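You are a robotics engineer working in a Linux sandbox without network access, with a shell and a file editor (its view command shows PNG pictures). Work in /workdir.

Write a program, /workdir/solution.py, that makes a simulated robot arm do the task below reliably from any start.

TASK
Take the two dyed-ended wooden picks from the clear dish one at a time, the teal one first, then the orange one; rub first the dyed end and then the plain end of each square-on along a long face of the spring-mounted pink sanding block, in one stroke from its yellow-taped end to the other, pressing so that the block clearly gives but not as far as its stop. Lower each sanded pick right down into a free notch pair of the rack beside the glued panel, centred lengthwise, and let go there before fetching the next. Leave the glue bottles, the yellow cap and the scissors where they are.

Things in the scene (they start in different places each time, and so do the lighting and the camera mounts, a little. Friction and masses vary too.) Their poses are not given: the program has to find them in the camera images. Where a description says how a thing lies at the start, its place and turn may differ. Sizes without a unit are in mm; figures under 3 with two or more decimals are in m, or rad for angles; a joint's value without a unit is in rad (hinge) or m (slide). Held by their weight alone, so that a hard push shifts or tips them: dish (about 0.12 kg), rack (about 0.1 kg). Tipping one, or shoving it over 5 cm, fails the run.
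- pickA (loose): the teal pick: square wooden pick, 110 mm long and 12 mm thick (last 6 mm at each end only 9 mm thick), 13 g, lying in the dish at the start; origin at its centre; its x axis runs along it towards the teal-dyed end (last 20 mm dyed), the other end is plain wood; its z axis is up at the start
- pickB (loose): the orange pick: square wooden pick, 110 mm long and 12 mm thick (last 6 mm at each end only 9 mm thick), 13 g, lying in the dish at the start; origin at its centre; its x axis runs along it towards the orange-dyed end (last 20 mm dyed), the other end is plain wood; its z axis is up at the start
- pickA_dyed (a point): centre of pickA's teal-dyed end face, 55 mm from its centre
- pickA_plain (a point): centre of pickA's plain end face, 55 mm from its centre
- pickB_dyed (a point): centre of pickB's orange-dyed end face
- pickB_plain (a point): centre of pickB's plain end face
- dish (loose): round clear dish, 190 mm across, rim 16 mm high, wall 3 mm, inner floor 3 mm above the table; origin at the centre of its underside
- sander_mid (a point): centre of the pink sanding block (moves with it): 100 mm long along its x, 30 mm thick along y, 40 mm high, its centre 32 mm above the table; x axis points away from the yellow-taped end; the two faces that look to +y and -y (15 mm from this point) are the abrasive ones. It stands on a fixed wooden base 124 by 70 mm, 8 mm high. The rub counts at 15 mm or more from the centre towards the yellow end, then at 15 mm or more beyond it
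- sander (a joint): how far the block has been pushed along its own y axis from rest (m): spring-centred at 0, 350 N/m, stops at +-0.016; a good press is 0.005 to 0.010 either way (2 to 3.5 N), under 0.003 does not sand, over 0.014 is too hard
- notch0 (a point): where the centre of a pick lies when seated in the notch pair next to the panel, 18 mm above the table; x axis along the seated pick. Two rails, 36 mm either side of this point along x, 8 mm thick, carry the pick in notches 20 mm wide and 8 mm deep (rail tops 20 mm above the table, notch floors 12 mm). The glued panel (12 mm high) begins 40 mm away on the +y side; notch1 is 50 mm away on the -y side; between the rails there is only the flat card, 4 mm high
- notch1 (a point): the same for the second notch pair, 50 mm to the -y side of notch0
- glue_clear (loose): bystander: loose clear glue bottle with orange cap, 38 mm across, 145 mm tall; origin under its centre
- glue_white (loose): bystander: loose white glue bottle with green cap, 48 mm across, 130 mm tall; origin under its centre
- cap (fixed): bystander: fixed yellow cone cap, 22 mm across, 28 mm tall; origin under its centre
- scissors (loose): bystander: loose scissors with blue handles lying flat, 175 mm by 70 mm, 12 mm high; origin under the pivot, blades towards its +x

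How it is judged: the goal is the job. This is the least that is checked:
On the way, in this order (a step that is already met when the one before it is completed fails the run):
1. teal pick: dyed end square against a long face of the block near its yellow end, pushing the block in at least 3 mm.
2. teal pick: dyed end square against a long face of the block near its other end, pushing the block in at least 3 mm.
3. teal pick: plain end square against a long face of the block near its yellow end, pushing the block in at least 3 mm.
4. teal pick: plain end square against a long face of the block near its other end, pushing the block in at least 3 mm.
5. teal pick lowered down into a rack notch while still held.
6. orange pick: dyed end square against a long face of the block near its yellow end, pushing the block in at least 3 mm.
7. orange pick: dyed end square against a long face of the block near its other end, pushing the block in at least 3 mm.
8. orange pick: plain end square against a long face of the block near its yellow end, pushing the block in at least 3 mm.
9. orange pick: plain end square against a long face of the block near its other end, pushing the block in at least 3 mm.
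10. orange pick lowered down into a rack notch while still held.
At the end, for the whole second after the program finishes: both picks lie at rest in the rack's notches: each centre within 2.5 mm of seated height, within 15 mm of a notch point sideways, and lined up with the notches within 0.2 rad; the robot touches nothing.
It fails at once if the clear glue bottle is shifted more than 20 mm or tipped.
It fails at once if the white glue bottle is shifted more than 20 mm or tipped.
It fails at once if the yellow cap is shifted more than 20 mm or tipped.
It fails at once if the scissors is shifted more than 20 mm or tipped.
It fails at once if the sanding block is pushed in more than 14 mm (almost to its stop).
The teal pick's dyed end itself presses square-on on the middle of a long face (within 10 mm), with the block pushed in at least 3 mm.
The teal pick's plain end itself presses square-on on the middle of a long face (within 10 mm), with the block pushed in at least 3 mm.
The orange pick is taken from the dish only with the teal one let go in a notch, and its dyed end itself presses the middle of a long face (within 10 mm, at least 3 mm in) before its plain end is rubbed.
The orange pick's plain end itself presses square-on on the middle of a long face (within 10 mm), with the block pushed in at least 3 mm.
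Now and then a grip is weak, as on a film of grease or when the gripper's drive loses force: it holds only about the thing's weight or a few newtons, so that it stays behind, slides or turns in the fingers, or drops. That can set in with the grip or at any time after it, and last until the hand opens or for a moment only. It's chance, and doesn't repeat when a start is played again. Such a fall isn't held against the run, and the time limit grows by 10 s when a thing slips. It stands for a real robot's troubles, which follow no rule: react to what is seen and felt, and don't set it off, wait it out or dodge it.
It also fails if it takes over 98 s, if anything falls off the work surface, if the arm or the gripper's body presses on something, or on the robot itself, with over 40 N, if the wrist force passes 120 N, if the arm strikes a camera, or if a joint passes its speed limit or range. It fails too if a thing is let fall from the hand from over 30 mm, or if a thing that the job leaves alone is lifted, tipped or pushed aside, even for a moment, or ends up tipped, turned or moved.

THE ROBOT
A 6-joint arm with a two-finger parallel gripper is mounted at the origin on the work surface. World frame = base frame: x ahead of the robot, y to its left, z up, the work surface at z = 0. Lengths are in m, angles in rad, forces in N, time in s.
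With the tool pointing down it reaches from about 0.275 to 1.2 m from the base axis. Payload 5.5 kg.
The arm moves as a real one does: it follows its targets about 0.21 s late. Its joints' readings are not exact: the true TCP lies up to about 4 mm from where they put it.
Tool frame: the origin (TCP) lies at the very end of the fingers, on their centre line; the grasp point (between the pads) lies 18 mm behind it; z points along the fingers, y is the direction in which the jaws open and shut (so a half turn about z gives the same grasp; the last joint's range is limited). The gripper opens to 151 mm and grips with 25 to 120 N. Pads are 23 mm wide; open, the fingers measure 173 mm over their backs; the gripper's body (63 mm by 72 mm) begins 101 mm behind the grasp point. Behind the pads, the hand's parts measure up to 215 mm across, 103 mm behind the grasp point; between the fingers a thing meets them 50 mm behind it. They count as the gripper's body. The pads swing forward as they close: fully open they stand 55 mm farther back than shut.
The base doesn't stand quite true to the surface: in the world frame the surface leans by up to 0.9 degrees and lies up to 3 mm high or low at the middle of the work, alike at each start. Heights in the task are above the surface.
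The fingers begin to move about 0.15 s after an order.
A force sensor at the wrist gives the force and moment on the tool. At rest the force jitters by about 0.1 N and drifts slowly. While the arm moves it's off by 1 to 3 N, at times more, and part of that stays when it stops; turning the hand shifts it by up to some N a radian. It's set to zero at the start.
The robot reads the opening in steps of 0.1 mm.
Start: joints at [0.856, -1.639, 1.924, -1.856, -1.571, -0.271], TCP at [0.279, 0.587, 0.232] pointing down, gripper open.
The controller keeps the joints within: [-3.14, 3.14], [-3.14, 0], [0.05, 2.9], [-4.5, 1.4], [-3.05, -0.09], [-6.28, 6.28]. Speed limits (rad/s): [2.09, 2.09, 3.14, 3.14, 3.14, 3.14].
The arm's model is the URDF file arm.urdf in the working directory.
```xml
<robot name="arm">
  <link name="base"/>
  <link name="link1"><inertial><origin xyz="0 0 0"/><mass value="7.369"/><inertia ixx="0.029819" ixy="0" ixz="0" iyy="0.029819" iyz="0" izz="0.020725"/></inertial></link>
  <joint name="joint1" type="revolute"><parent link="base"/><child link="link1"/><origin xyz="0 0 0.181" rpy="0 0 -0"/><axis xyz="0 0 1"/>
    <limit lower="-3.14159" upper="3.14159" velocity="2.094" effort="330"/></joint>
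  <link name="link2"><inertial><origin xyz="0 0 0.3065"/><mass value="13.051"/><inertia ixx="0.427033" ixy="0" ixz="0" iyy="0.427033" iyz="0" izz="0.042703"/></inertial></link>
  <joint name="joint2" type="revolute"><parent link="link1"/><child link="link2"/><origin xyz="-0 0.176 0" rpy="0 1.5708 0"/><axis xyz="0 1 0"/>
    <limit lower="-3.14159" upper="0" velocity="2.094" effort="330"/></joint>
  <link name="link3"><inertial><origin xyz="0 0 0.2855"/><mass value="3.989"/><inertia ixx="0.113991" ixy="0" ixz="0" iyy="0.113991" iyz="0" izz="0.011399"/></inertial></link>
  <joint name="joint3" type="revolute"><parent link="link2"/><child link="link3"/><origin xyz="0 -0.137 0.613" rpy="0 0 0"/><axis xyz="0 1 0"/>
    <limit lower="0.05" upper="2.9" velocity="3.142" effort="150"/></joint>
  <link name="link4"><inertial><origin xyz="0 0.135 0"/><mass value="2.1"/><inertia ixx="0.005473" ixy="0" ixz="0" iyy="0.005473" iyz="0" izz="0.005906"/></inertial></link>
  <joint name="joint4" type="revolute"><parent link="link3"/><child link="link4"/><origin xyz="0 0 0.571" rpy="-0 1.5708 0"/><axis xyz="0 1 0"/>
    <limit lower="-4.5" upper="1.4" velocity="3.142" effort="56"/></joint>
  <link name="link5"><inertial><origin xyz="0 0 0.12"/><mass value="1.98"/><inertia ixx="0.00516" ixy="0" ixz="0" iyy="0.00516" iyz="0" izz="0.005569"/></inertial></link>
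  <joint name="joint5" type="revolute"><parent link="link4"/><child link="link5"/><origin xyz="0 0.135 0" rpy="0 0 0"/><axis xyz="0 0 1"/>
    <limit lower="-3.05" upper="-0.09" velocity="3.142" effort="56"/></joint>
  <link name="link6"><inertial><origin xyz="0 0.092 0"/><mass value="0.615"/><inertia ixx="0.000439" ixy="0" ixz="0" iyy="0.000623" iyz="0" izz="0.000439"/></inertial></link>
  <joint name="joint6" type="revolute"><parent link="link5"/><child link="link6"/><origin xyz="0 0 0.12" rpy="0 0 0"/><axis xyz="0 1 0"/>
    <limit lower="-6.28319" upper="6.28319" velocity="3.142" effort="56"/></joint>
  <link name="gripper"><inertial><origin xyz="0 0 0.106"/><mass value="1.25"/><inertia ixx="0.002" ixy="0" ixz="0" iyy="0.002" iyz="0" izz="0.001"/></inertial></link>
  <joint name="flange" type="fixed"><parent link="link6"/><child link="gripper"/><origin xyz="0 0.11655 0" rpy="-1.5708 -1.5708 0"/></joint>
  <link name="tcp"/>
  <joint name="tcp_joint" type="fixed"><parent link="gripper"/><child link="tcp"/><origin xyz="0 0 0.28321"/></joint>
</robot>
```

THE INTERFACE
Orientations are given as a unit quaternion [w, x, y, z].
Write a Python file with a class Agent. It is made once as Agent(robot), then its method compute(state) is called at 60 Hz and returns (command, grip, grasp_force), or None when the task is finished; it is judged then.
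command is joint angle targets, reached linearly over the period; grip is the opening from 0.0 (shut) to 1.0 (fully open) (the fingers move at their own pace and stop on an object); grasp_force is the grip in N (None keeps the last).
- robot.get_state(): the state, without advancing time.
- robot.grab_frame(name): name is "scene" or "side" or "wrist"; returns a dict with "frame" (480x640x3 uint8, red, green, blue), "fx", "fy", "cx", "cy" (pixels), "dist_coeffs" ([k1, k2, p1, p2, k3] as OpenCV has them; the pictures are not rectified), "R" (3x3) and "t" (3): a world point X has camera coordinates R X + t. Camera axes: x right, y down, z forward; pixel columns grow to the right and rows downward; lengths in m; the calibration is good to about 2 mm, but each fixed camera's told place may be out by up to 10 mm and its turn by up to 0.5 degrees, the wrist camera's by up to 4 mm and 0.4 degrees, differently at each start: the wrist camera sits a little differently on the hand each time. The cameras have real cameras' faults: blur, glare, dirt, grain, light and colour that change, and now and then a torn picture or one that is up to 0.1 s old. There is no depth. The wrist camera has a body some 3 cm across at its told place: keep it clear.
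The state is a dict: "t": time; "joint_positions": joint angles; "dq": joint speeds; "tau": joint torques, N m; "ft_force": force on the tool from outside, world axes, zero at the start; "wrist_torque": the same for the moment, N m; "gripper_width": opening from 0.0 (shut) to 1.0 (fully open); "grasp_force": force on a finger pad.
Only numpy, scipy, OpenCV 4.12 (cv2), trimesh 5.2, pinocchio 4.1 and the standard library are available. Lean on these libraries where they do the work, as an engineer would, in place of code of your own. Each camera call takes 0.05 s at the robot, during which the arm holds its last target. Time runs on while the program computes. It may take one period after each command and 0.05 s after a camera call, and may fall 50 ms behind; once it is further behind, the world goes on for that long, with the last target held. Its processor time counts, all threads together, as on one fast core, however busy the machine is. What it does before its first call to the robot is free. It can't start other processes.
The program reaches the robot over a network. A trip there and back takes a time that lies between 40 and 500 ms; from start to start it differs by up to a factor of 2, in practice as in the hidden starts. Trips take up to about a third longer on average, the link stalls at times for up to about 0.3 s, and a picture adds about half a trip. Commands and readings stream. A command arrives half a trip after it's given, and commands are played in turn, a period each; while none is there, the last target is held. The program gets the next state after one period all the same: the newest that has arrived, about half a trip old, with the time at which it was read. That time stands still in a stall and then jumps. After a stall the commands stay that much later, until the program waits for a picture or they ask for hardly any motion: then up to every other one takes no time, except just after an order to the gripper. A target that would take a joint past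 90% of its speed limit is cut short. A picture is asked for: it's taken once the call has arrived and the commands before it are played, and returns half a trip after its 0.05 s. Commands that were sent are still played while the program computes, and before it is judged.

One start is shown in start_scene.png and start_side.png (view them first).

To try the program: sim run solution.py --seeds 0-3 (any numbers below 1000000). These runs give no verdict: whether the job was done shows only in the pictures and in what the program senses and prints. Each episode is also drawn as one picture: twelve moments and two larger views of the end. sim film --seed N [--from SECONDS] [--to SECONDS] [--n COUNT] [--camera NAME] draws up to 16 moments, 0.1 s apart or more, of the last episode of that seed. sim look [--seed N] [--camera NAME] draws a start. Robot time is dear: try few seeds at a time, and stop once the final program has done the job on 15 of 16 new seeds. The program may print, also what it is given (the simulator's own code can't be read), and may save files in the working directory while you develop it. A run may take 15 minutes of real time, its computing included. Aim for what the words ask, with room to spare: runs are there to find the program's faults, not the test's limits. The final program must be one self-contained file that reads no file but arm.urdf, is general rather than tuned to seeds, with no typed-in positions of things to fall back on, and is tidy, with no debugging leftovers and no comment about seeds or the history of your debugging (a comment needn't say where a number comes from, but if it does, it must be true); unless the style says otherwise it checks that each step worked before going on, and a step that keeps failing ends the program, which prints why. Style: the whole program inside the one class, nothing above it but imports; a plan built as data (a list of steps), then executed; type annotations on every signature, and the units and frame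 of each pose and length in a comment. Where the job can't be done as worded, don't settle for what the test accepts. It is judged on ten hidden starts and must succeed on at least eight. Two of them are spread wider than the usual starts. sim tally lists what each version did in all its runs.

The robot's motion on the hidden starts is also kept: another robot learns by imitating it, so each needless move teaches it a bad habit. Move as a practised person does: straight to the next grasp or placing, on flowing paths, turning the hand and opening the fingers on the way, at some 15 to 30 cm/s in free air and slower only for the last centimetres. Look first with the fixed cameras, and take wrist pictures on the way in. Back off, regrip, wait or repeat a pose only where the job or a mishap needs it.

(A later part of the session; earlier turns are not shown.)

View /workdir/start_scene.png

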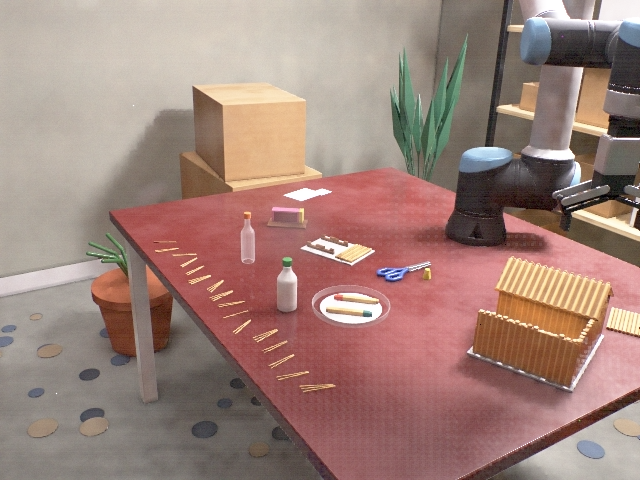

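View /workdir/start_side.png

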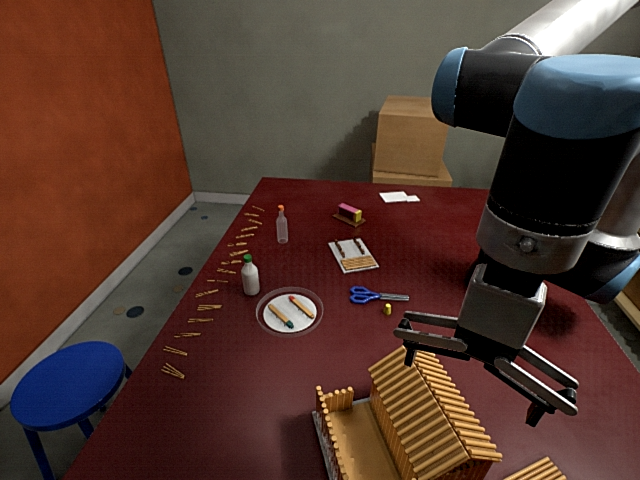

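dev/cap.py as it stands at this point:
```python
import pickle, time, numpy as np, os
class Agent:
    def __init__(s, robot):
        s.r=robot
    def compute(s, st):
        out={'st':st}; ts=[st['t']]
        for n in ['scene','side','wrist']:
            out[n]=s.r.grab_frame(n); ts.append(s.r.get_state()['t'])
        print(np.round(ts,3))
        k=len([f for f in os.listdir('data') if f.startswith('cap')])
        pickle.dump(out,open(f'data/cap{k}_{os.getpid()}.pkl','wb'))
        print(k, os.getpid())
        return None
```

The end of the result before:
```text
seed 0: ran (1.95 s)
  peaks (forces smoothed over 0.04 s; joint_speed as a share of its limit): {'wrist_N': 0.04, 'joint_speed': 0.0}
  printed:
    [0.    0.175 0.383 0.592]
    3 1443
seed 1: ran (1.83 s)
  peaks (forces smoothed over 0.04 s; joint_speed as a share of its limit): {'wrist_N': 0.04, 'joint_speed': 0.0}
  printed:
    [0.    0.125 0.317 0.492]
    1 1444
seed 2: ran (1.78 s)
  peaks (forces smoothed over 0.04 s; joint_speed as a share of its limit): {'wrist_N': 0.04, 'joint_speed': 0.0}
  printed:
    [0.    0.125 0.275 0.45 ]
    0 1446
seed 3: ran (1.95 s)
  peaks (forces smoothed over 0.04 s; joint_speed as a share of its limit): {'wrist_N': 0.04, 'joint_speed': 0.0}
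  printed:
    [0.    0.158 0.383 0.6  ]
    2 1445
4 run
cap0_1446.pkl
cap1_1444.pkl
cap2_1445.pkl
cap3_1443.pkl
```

```bash
cd /workdir; sim run dev/cap.py --seeds 4-23 | grep -A2 printed | grep -v -e printed -e '--' | paste - -; ls pics | head -30; cat > dev/i.py <<'E'
import pickle,glob,numpy as np,pinocchio as pin
np.set_printoptions(precision=4,suppress=True)
m=pin.buildModelFromUrdf('arm.urdf');d=m.createData()
for f in sorted(glob.glob('data/cap*'))[:4]:
    o=pickle.load(open(f,'rb'))
    pin.framesForwardKinematics(m,d,np.array(o['st']['joint_positions']));T=d.oMf[m.getFrameId('tcp')]
    for n in ['scene','side','wrist']:
        c=o[n];R=np.array(c['R']);t=np.array(c['t'])
        print(n,c['fx'],c['fy'],c['cx'],c['cy'],c['dist_coeffs'],-R.T@t,R[2])
    print(T.rotation.T@(-R.T@t-T.translation)); print(T.rotation.T@R.T)
print(T,o['st'],c.keys())
E
python dev/i.py
```

```text
    [0.    0.125 0.275 0.417]	    7 2139
    [0.    0.167 0.375 0.6  ]	    5 2140
    [0.    0.108 0.25  0.383]	    4 2141
    [0.    0.167 0.375 0.608]	    6 2145
    [0.    0.158 0.375 0.567]	    10 2810
    [0.    0.142 0.333 0.517]	    11 2813
    [0.    0.158 0.383 0.592]	    8 2816
    [0.    0.142 0.317 0.525]	    9 2819
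    [0.    0.133 0.3   0.483]	    13 3430
    [0.    0.108 0.267 0.408]	    15 3433
    [0.    0.133 0.3   0.475]	    14 3436
    [0.    0.125 0.267 0.417]	    12 3438
    [0.    0.167 0.383 0.617]	    18 4152
    [0.    0.158 0.392 0.6  ]	    17 4155
    [0.    0.133 0.308 0.5  ]	    16 4158
    [0.    0.258 0.442 0.617]	    19 4161
    [0.    0.133 0.292 0.45 ]	    20 4925
    [0.    0.133 0.292 0.45 ]	    21 4928
    [0.    0.158 0.367 0.583]	    22 4931
    [0.    0.133 0.3   0.458]	    23 4934
look_1.png
look_2.png
look_3.png
look_4.png
look_5.png
look_6.png
look_7.png
look_8.png
look_9.png
scene 616.6666666666666 616.6666666666666 319.5 239.5 [0. 0. 0. 0. 0.] [1.3799 1.2937 0.726 ] [-0.471  -0.7816 -0.4089]
side 349.21333333333337 349.21333333333337 317.3733333333333 245.17999999999998 [0. 0. 0. 0. 0.] [0.4258 0.9017 0.7385] [ 0.1428 -0.8001 -0.5827]
wrist 386.78 386.3 323.41 243.35 [-0.0549  0.065   0.0004  0.0004 -0.0209] [0.3385 0.6558 0.4558] [-0.1373 -0.2893 -0.9473]
[ 0.0876  0.0241 -0.2238]
[[-0.0011 -0.9473 -0.3202]
 [ 1.     -0.0013  0.0002]
 [-0.0006 -0.3202  0.9473]]
scene 616.6666666666666 616.6666666666666 319.5 239.5 [0. 0. 0. 0. 0.] [1.3975 1.286  0.7022] [-0.4922 -0.785  -0.3763]
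side 349.21333333333337 349.21333333333337 317.3733333333333 245.17999999999998 [0. 0. 0. 0. 0.] [0.4422 0.8808 0.7426] [ 0.112  -0.8064 -0.5806]
wrist 386.78 386.3 323.41 243.35 [-0.0549  0.065   0.0004  0.0004 -0.0209] [0.3385 0.6558 0.4558] [-0.1373 -0.2893 -0.9473]
[ 0.0876  0.0241 -0.2237]
[[-0.0011 -0.9473 -0.3203]
 [ 1.     -0.0013  0.0002]
 [-0.0006 -0.3203  0.9473]]
scene 616.6666666666666 616.6666666666666 319.5 239.5 [0. 0. 0. 0. 0.] [1.367  1.2936 0.7149] [-0.4712 -0.7886 -0.3951]
side 349.21333333333337 349.21333333333337 317.3733333333333 245.17999999999998 [0. 0. 0. 0. 0.] [0.4412 0.8992 0.7226] [ 0.1275 -0.8014 -0.5844]
wrist 386.78 386.3 323.41 243.35 [-0.0549  0.065   0.0004  0.0004 -0.0209] [0.3385 0.6558 0.4557] [-0.1373 -0.2893 -0.9473]
[ 0.0876  0.0241 -0.2238]
[[-0.0011 -0.9473 -0.3202]
 [ 1.     -0.0013  0.0002]
 [-0.0006 -0.3202  0.9473]]
scene 616.6666666666666 616.6666666666666 319.5 239.5 [0. 0. 0. 0. 0.] [1.3625 1.2604 0.7112] [-0.4814 -0.7765 -0.4066]
side 349.21333333333337 349.21333333333337 317.3733333333333 245.17999999999998 [0. 0. 0. 0. 0.] [0.4233 0.8952 0.7322] [ 0.1376 -0.8011 -0.5825]
wrist 386.78 386.3 323.41 243.35 [-0.0549  0.065   0.0004  0.0004 -0.0209] [0.3385 0.6558 0.4558] [-0.1373 -0.2893 -0.9473]
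[ 0.0876  0.0241 -0.2237]
[[-0.0011 -0.9473 -0.3202]
 [ 1.     -0.0013  0.0002]
 [-0.0006 -0.3202  0.9473]]
  R =
    0.429382     0.903123  2.73884e-06
    0.903123    -0.429382 -8.21522e-06
-6.24335e-06  6.00098e-06           -1
  p = 0.279113  0.58704 0.232013
 {'t': 0.0, 'joint_positions': array([ 0.856 , -1.6387,  1.9242, -1.8563, -1.5708, -0.271 ]), 'dq': array([ 0.0015,  0.    ,  0.0004,  0.0003,  0.0018, -0.0004]), 'tau': array([  0.1958, -41.0215, -47.1194,  -4.5111,   0.0029,   0.0045]), 'ft_force': array([0., 0., 0.]), 'wrist_torque': array([ 0.0002,  0.0033, -0.003 ]), 'grasp_force': 0.0, 'gripper_width': 0.9998938992042441} dict_keys(['frame', 'fx', 'fy', 'cx', 'cy', 'dist_coeffs', 'R', 't'])
```

```bash
cd /workdir; cat > dev/u.py <<'E'
import pickle,glob,numpy as np,cv2
np.set_printoptions(precision=4,suppress=True,linewidth=160)
def caps():
    fs=sorted(glob.glob('data/cap*'),key=lambda f:int(f.split('_')[1][:-4]))
    return [pickle.load(open(f,'rb')) for f in fs]
def proj(c,P):
    K=np.array([[c['fx'],0,c['cx']],[0,c['fy'],c['cy']],[0,0,1]])
    return cv2.projectPoints(np.asarray(P,float).reshape(-1,3),cv2.Rodrigues(np.array(c['R']))[0],np.array(c['t']),K,np.array(c['dist_coeffs'],float))[0].reshape(-1,2)
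def ortho(c,x0,x1,y0,y1,z,res):
    X,Y=np.meshgrid(np.arange(x1,x0,-res),np.arange(y1,y0,-res),indexing='ij')
    uv=proj(c,np.stack([X,Y,X*0+z],-1)).reshape(X.shape+(2,)).astype('f4')
    return cv2.remap(c['frame'],uv[...,0],uv[...,1],cv2.INTER_LINEAR)[...,::-1].copy()
def grid(ims,n):
    ims=list(ims)
    while len(ims)%n: ims.append(ims[0]*0)
    return np.vstack([np.hstack(ims[i:i+n]) for i in range(0,len(ims),n)])
E
cat > dev/i.py <<'E'
from u import *
C=caps()
cv2.imwrite('m.png',grid([ortho(o['side'],.3,1.05,-.55,.55,0,.0023) for o in C],4))
cv2.imwrite('m2.png',grid([cv2.resize(o['scene']['frame'][160:360,190:490,::-1],None,fx=1.6,fy=1.6) for o in C],4))
E
python dev/i.py
```

View /workdir/m.png

View /workdir/m2.png

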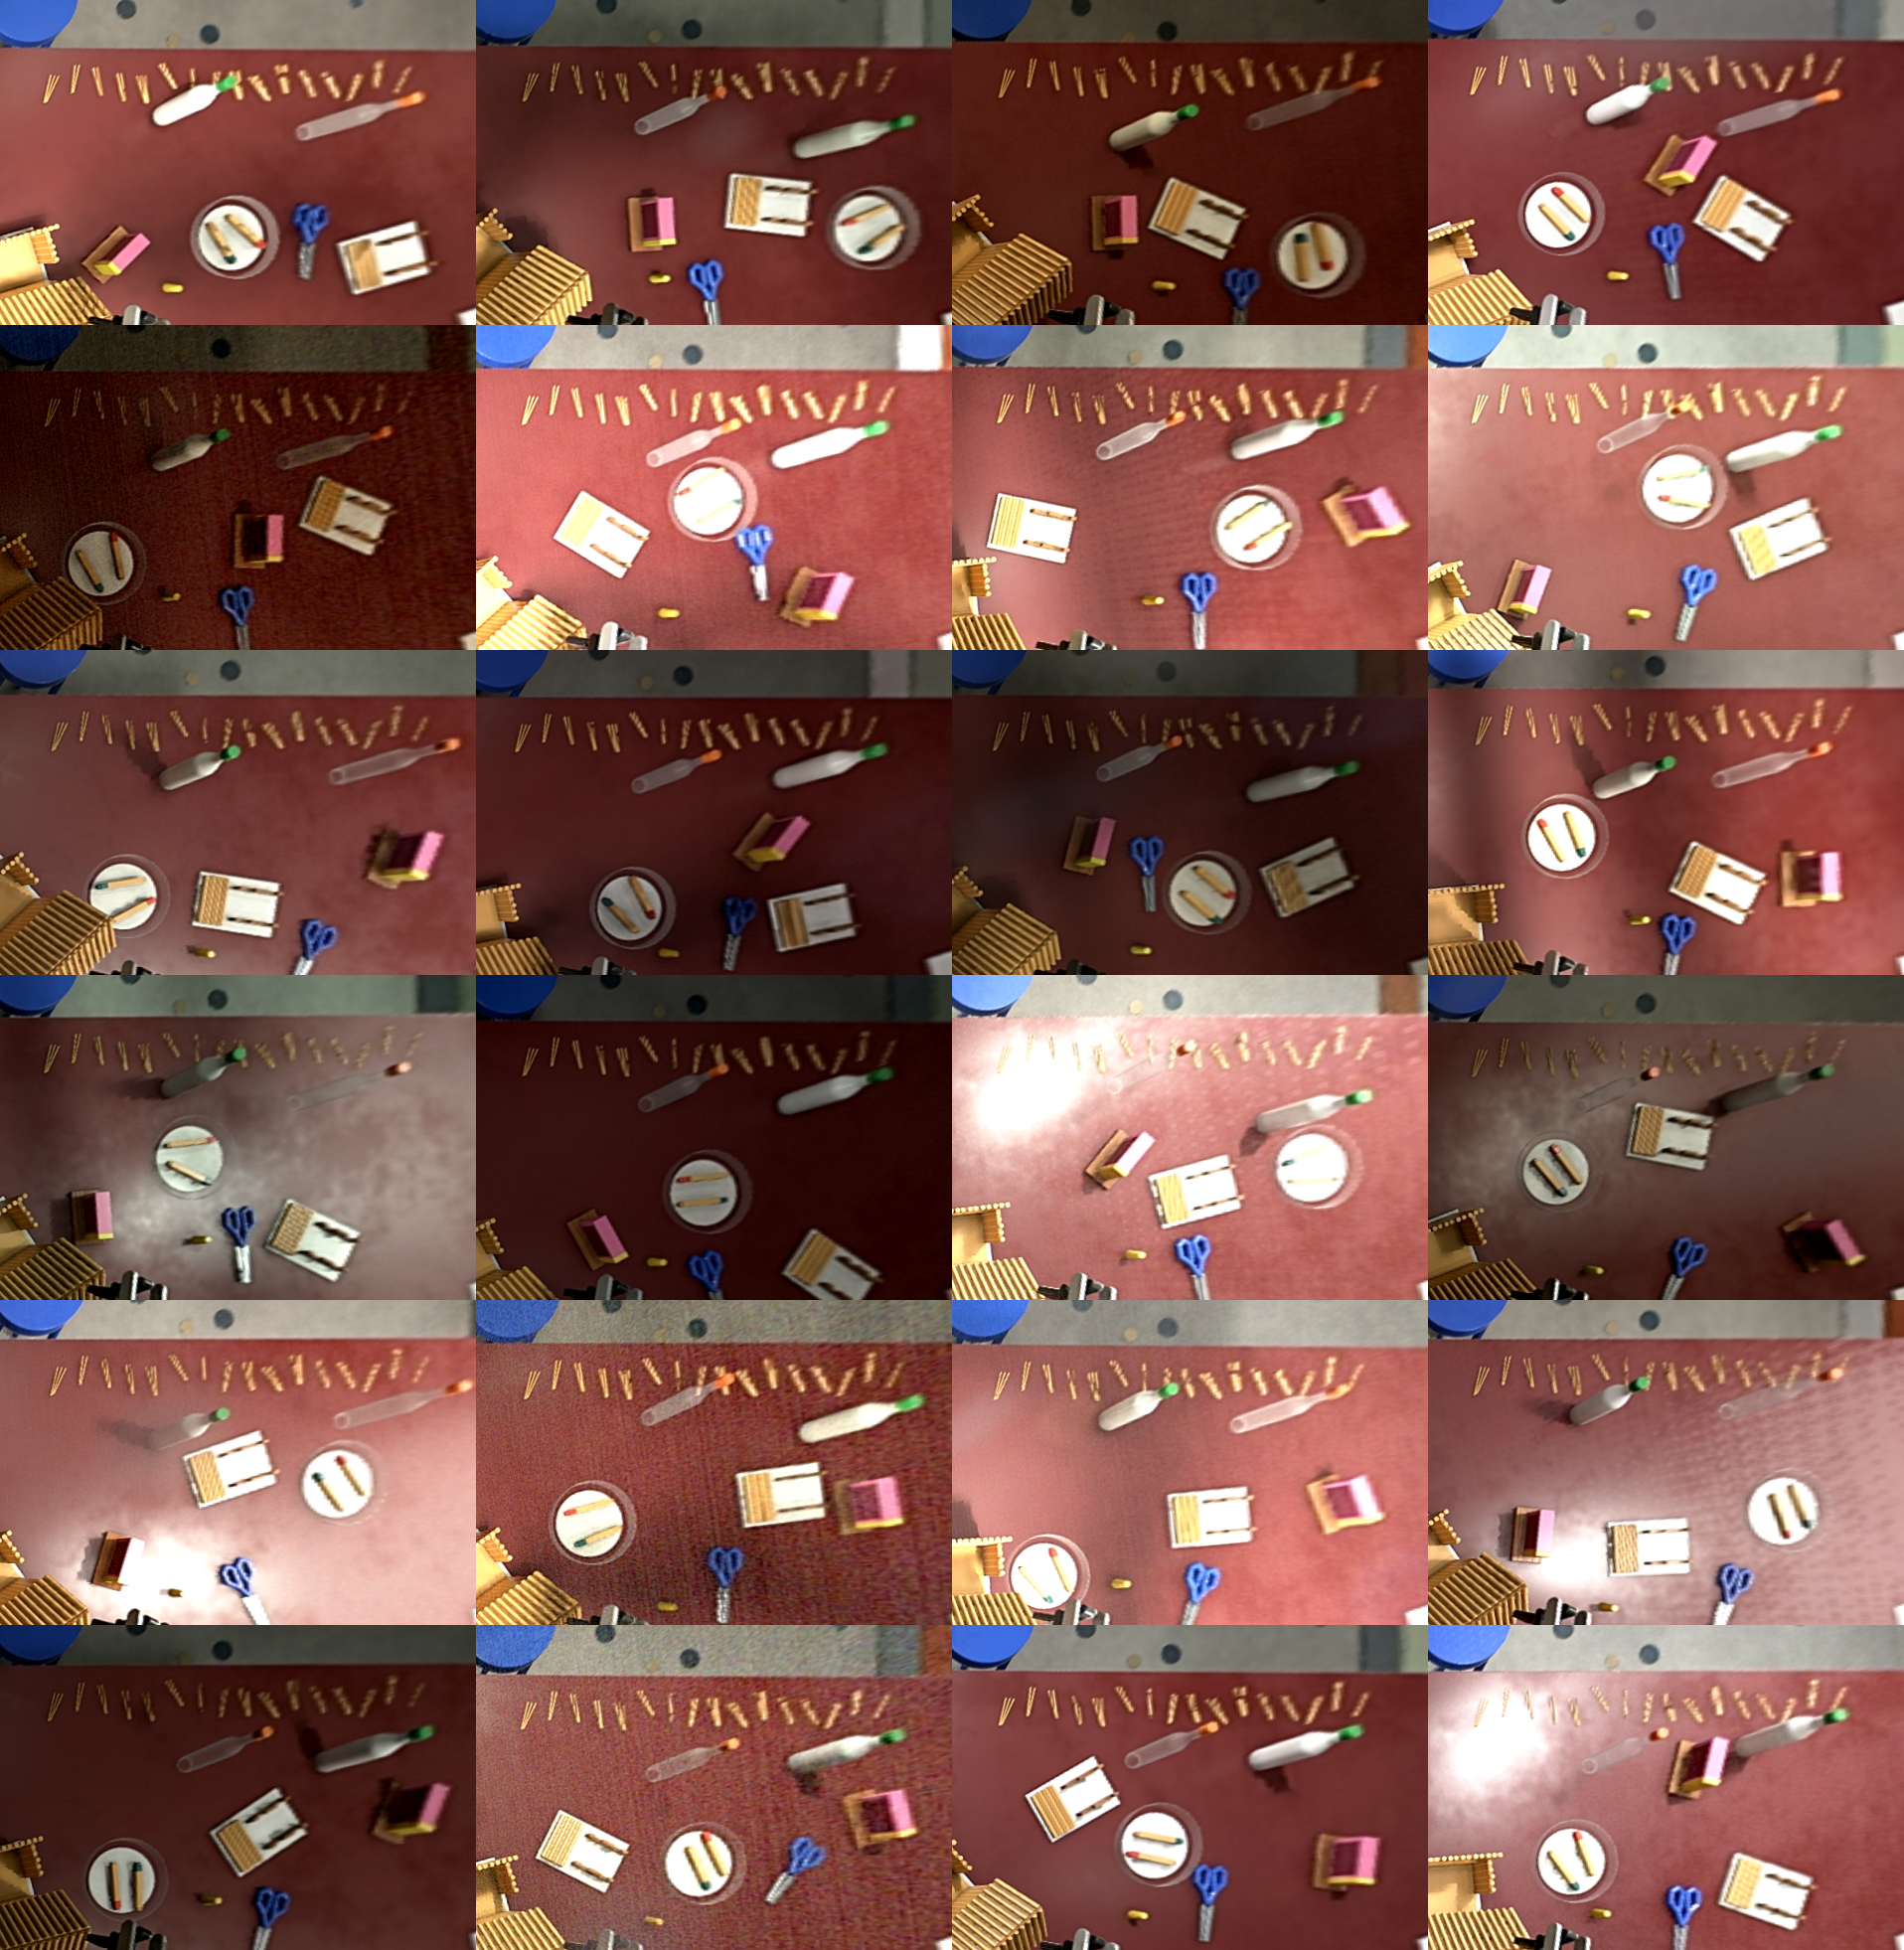

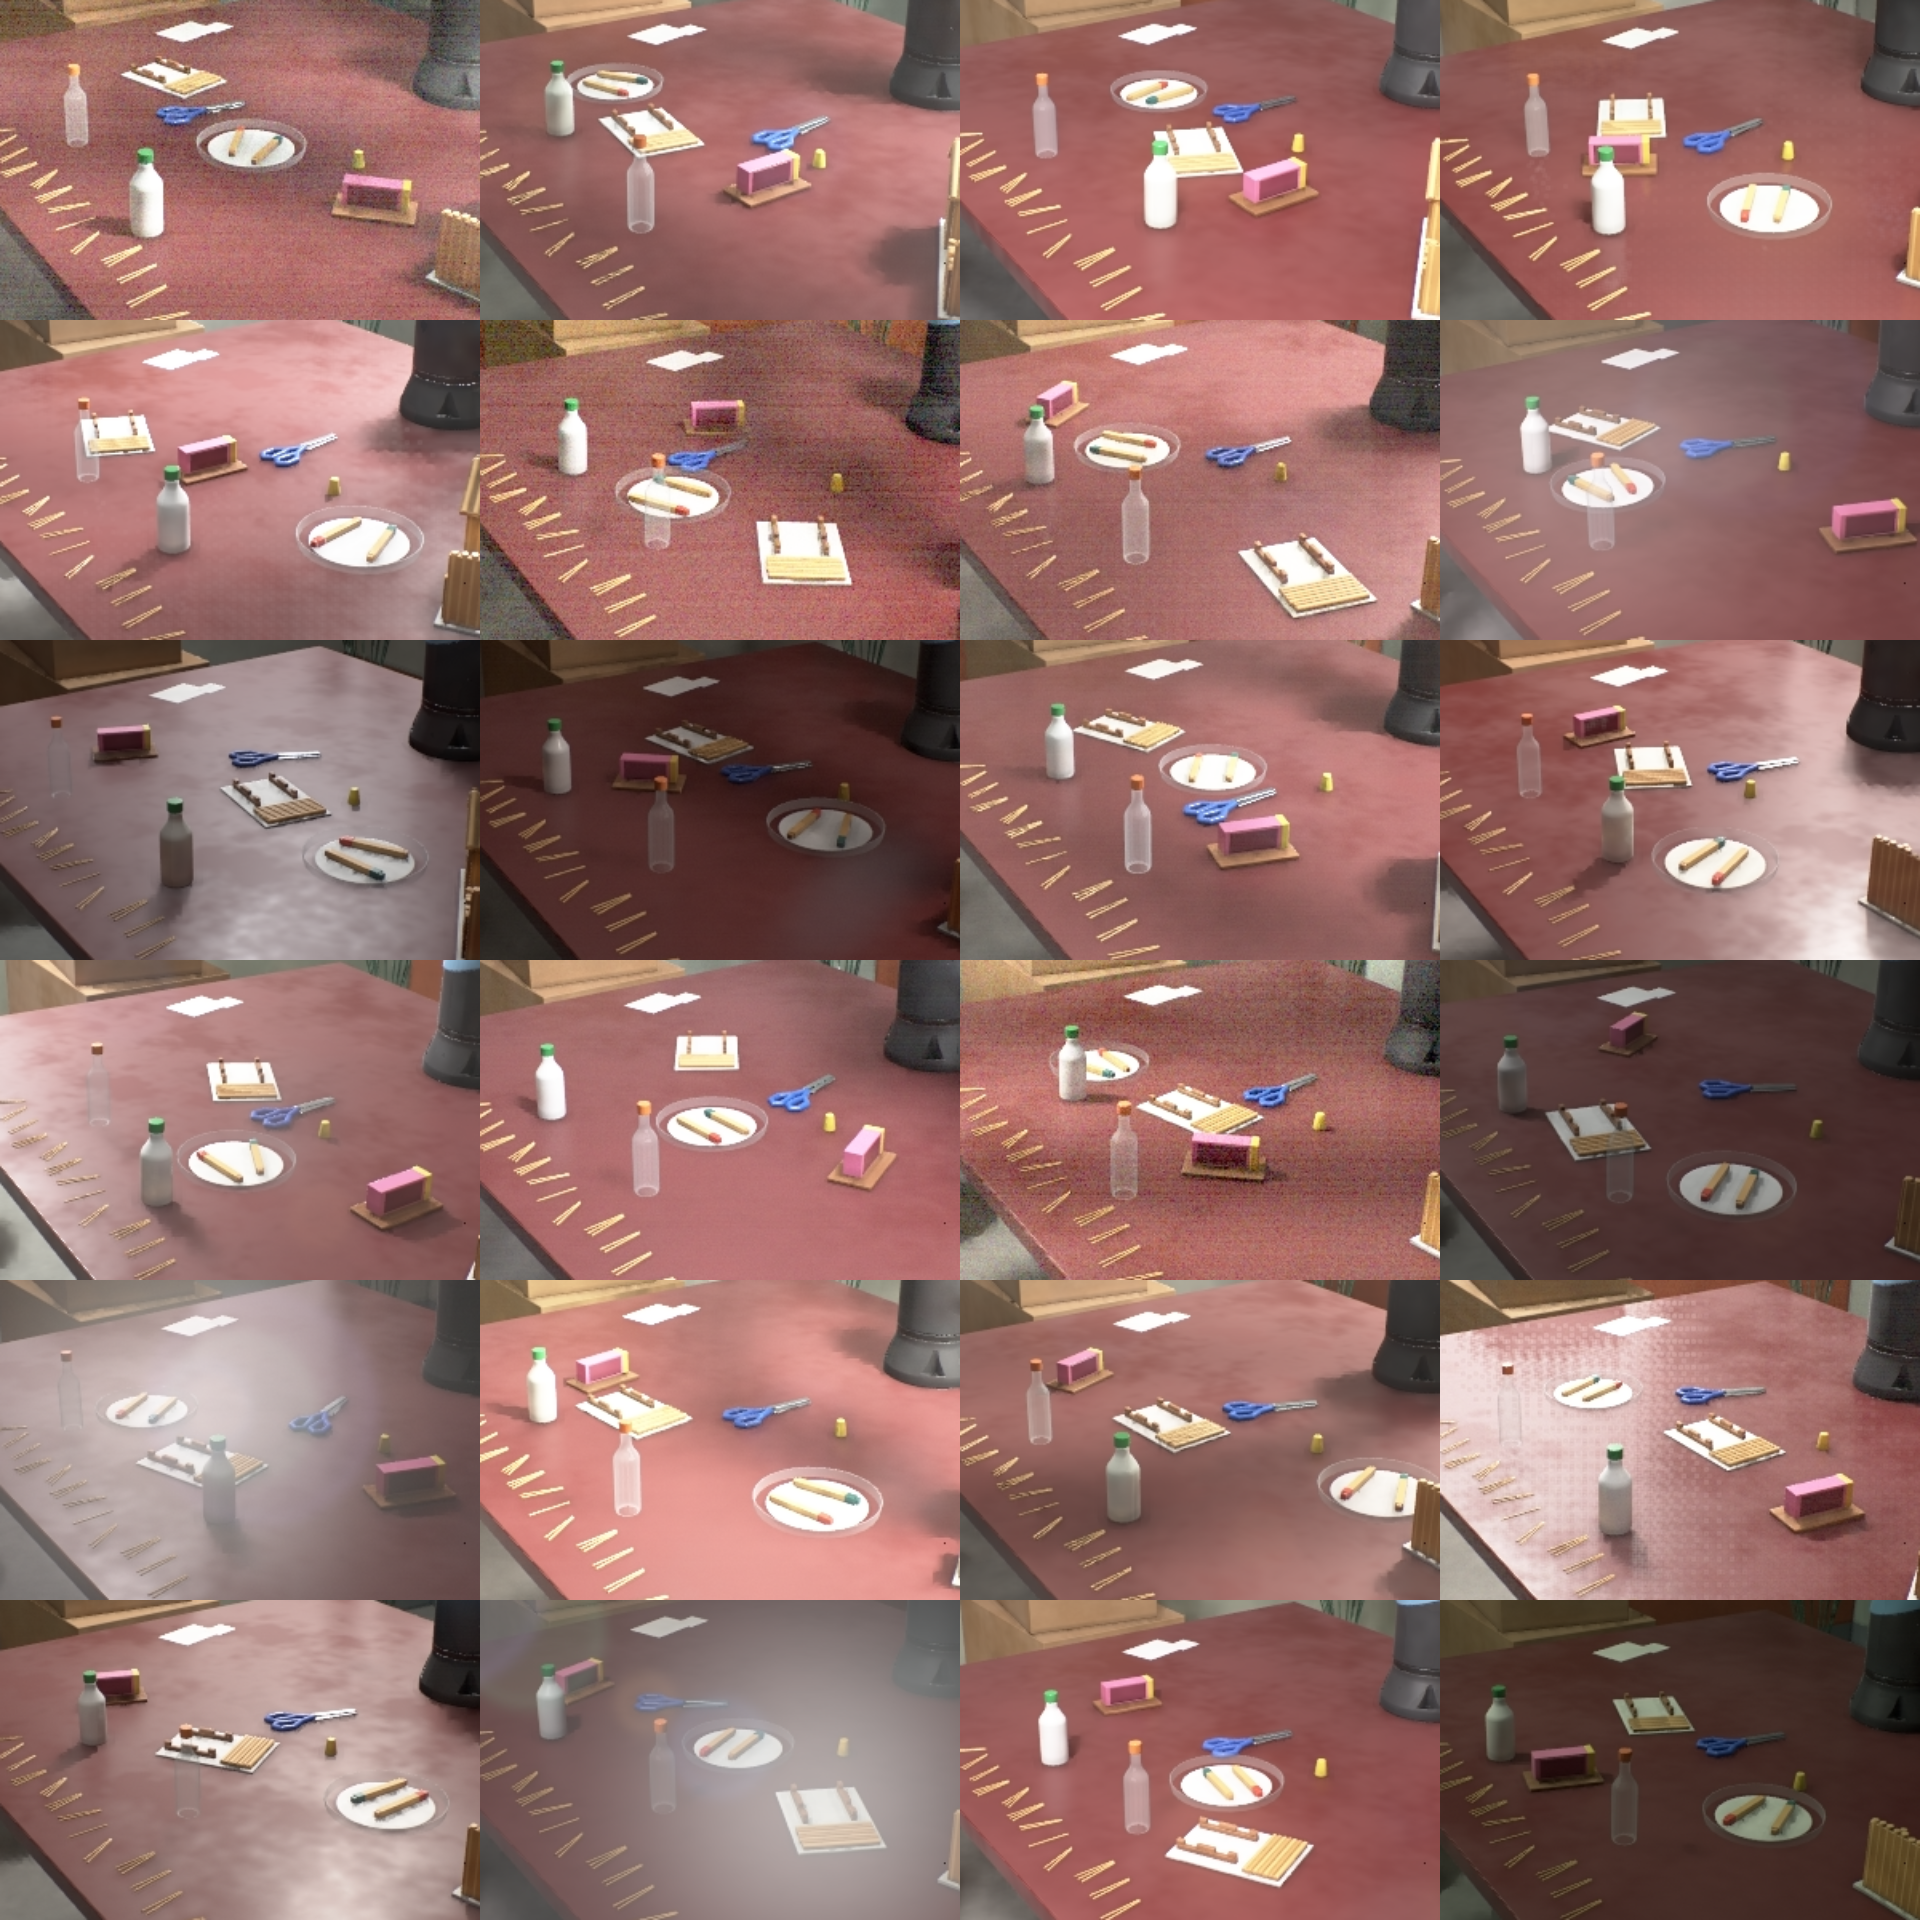

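```bash
cd /workdir; cat > dev/base.py <<'E'
import pickle, time, numpy as np, os, pinocchio as pin
class Base:
    def __init__(s, robot):
        s.m=pin.buildModelFromUrdf('arm.urdf'); s.d=s.m.createData(); s.f=s.m.getFrameId('tcp')
        s.r=robot; s.g=s.run(); s.log=[]; s.pics=[]; s.grip=1.0; s.q=None
    def fk(s,q):
        pin.framesForwardKinematics(s.m,s.d,np.array(q)); return s.d.oMf[s.f].copy()
    def ik(s,p):
        c,n=np.cos(p[3]),np.sin(p[3]); T=pin.SE3(np.array([[c,n,0],[n,-c,0],[0,0,-1.]]),np.array(p[:3]))
        q=s.q.copy()
        for i in range(3):
            e=pin.log6(s.fk(q).actInv(T)).vector
            q+=np.linalg.solve(pin.computeFrameJacobian(s.m,s.d,q,s.f),e)
        return q
    def move(s,p,T):
        p0=s.p.copy(); p=np.array(p,float); n=int(T*60)
        for i in range(1,n+1):
            u=i/n; s.p=p0+(p-p0)*u**3*(10-15*u+6*u*u); s.q=s.ik(s.p); yield
    def wait(s,T):
        for i in range(int(T*60)): yield
    def pic(s,name='wrist'):
        c=s.r.grab_frame(name); c['st']=s.r.get_state(); c['p']=s.p.copy(); s.pics.append(c); return c
    def compute(s,st):
        s.st=st
        if s.q is None:
            s.q=np.array(st['joint_positions']); T=s.fk(s.q); s.p=np.r_[T.translation,np.arctan2(T.rotation[1,0],T.rotation[0,0])]
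        try: next(s.g)
        except StopIteration:
            pickle.dump((s.log,s.pics),open(f'data/{s.name}.pkl','wb')); return None
        s.log.append((st,s.p.copy(),s.fk(st['joint_positions']).translation.copy(),s.grip))
        return s.q,s.grip,40.
E
cat dev/base.py > dev/e1.py; cat >> dev/e1.py <<'E'
class Agent(Base):
    name='e1'
    def run(s):
        s.grip=35/151
        yield from s.move([.45,.3,.26,1.57],1.5)
        for p,g in [([.537,.21,.10,1.57],12),([.537,.09,.07,1.57],12),([.537,.23,.07,-1.57],12),([.576,-.126,.15,0],35),([.576,-.126,.06,0],12),([.527,-.357,.15,0],35),([.527,-.357,.07,1.57],35)]:
            s.grip=g/151
            yield from s.move(p,2.2)
            s.pic(); yield from s.wait(.5); s.pic()
E
sim run dev/e1.py --seeds 1; cat > dev/i.py <<'E'
from u import *
log,P=pickle.load(open('data/e1.pkl','rb'))
cv2.imwrite('m.png',grid([c['frame'][...,::-1] for c in P[1::2]+P[0:3:2]],3))
for c in P: print(-c['R'].T@c['t'],c['st']['gripper_width']*151,c['st']['ft_force'])
for st,p,x,g in log[100:260:6]: print(round(st['t'],3),p,x,st['ft_force'],round(st['gripper_width']*151,1))
E
python dev/i.py
```

View /workdir/m.png

```text
seed 1: ran (24.32 s)
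  peaks (forces smoothed over 0.04 s; joint_speed as a share of its limit): {'wrist_N': 1.49, 'joint_speed': 0.89}
seed 1 drawn, picture: /workdir/pics/film_25_1.png
1 run
[0.5599 0.2989 0.3261] 12.04395225464191 [ 0.0962  0.8116 -0.6552]
[0.5612 0.2976 0.3237] 12.04395225464191 [ 0.1432  0.7063 -0.1508]
[0.5612 0.1793 0.2942] 12.04395225464191 [ 0.1282  0.434  -0.3174]
[0.5612 0.1776 0.2937] 12.04395225464191 [0.3831 0.37   0.0175]
[0.5168 0.1396 0.2937] 12.04395225464191 [-0.6232  1.0201 -0.5829]
[0.513  0.1424 0.2937] 12.04395225464191 [-0.3931  0.7172  0.1141]
[ 0.6625 -0.1469  0.3726] 35.01437665782493 [-0.7644  0.1109  0.5206]
[ 0.6636 -0.1501  0.3737] 35.01437665782493 [-0.3875  0.3175  0.09  ]
[ 0.6636 -0.1501  0.2853] 12.04395225464191 [-0.9816 -0.2383 -0.1388]
[ 0.6636 -0.1501  0.2837] 12.04395225464191 [-0.7125  0.0544  0.2367]
[ 0.6153 -0.3779  0.3725] 35.01437665782493 [-0.7512 -0.287   0.2368]
[ 0.6146 -0.3811  0.3737] 35.01437665782493 [-0.2123  0.0721 -0.2435]
[ 0.5533 -0.27    0.2949] 35.01437665782493 [0.8711 0.0973 0.2072]
[ 0.5512 -0.2694  0.2937] 35.01437665782493 [0.2729 0.3636 0.1543]
1.625 [0.4504 0.2995 0.2592 1.57  ] [0.4469 0.3059 0.2595] [ 0.2025  0.4986 -0.6458] 35.0
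1.725 [0.4515 0.2984 0.2572 1.57  ] [0.4488 0.3024 0.2598] [-0.1545 -0.1441 -0.0866] 34.4
1.825 [0.4535 0.2964 0.2536 1.57  ] [0.4497 0.3008 0.2597] [0.0582 0.6393 0.4907] 19.4
1.925 [0.4565 0.2933 0.2481 1.57  ] [0.4504 0.2998 0.2589] [0.4078 0.2256 0.5176] 12.0
2.017 [0.4605 0.2892 0.2408 1.57  ] [0.4515 0.2986 0.2572] [-0.1166  0.6271  0.2214] 12.0
2.125 [0.4654 0.284  0.2316 1.57  ] [0.4535 0.2965 0.2537] [-0.3641  1.3536  0.3733] 12.0
2.225 [0.4713 0.278  0.2209 1.57  ] [0.4564 0.2936 0.2486] [1.7747 1.3575 0.0878] 12.0
2.325 [0.4778 0.2712 0.2088 1.57  ] [0.4602 0.2897 0.2417] [0.3055 0.6996 0.8103] 12.0
2.425 [0.4849 0.2639 0.1958 1.57  ] [0.4649 0.2849 0.233 ] [-0.2271 -0.0616  0.4411] 12.0
2.525 [0.4923 0.2563 0.1823 1.57  ] [0.4705 0.2792 0.2228] [-0.5904  1.7338  1.6176] 12.0
2.625 [0.4997 0.2486 0.1687 1.57  ] [0.4768 0.2727 0.2113] [0.4114 1.2237 1.5938] 12.0
2.725 [0.5068 0.2412 0.1555 1.57  ] [0.4837 0.2657 0.1987] [ 0.5178 -1.074   1.0359] 12.0
2.825 [0.5136 0.2342 0.143  1.57  ] [0.4908 0.2583 0.1856] [-0.0659  0.0094  0.9031] 12.0
2.925 [0.5197 0.2279 0.1318 1.57  ] [0.4981 0.2508 0.1723] [-0.6249  0.0372  0.4373] 12.0
3.025 [0.525  0.2224 0.1221 1.57  ] [0.5052 0.2435 0.1592] [ 0.5615 -0.6207 -0.1227] 12.0
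3.125 [0.5293 0.2179 0.1141 1.57  ] [0.5118 0.2365 0.1468] [ 0.5629 -0.5002  0.6973] 12.0
3.225 [0.5326 0.2145 0.108  1.57  ] [0.5179 0.2301 0.1355] [ 1.6142  0.6877 -1.3775] 12.0
3.325 [0.5349 0.2121 0.1038 1.57  ] [0.5232 0.2245 0.1255] [-0.071   0.7944 -1.0205] 12.0
3.425 [0.5363 0.2107 0.1013 1.57  ] [0.5277 0.2198 0.1172] [ 1.7135  0.7353 -0.0219] 12.0
3.525 [0.5369 0.2101 0.1002 1.57  ] [0.5312 0.2161 0.1107] [-1.1909  0.7028 -0.8396] 12.0
3.625 [0.537 0.21  0.1   1.57 ] [0.5337 0.2134 0.106 ] [ 0.7395 -0.064  -1.5192] 12.0
3.908 [0.537 0.21  0.1   1.57 ] [0.5366 0.2103 0.1006] [-0.2817  0.5929 -0.1887] 12.0
4.008 [0.537 0.21  0.1   1.57 ] [0.5368 0.2101 0.1002] [-0.0415  0.7699 -0.2137] 12.0
4.1 [0.537 0.21  0.1   1.57 ] [0.5369 0.2101 0.1001] [-0.0248  0.6802 -0.2538] 12.0
4.208 [0.537 0.21  0.1   1.57 ] [0.537 0.21  0.1  ] [ 0.1503  0.5798 -0.1445] 12.0
4.308 [0.537 0.21  0.1   1.57 ] [0.537 0.21  0.1  ] [ 0.1025  0.551  -0.1272] 12.0
4.592 [0.537  0.2099 0.1    1.57  ] [0.537 0.21  0.1  ] [-0.0014  0.6569 -0.2314] 12.0
```

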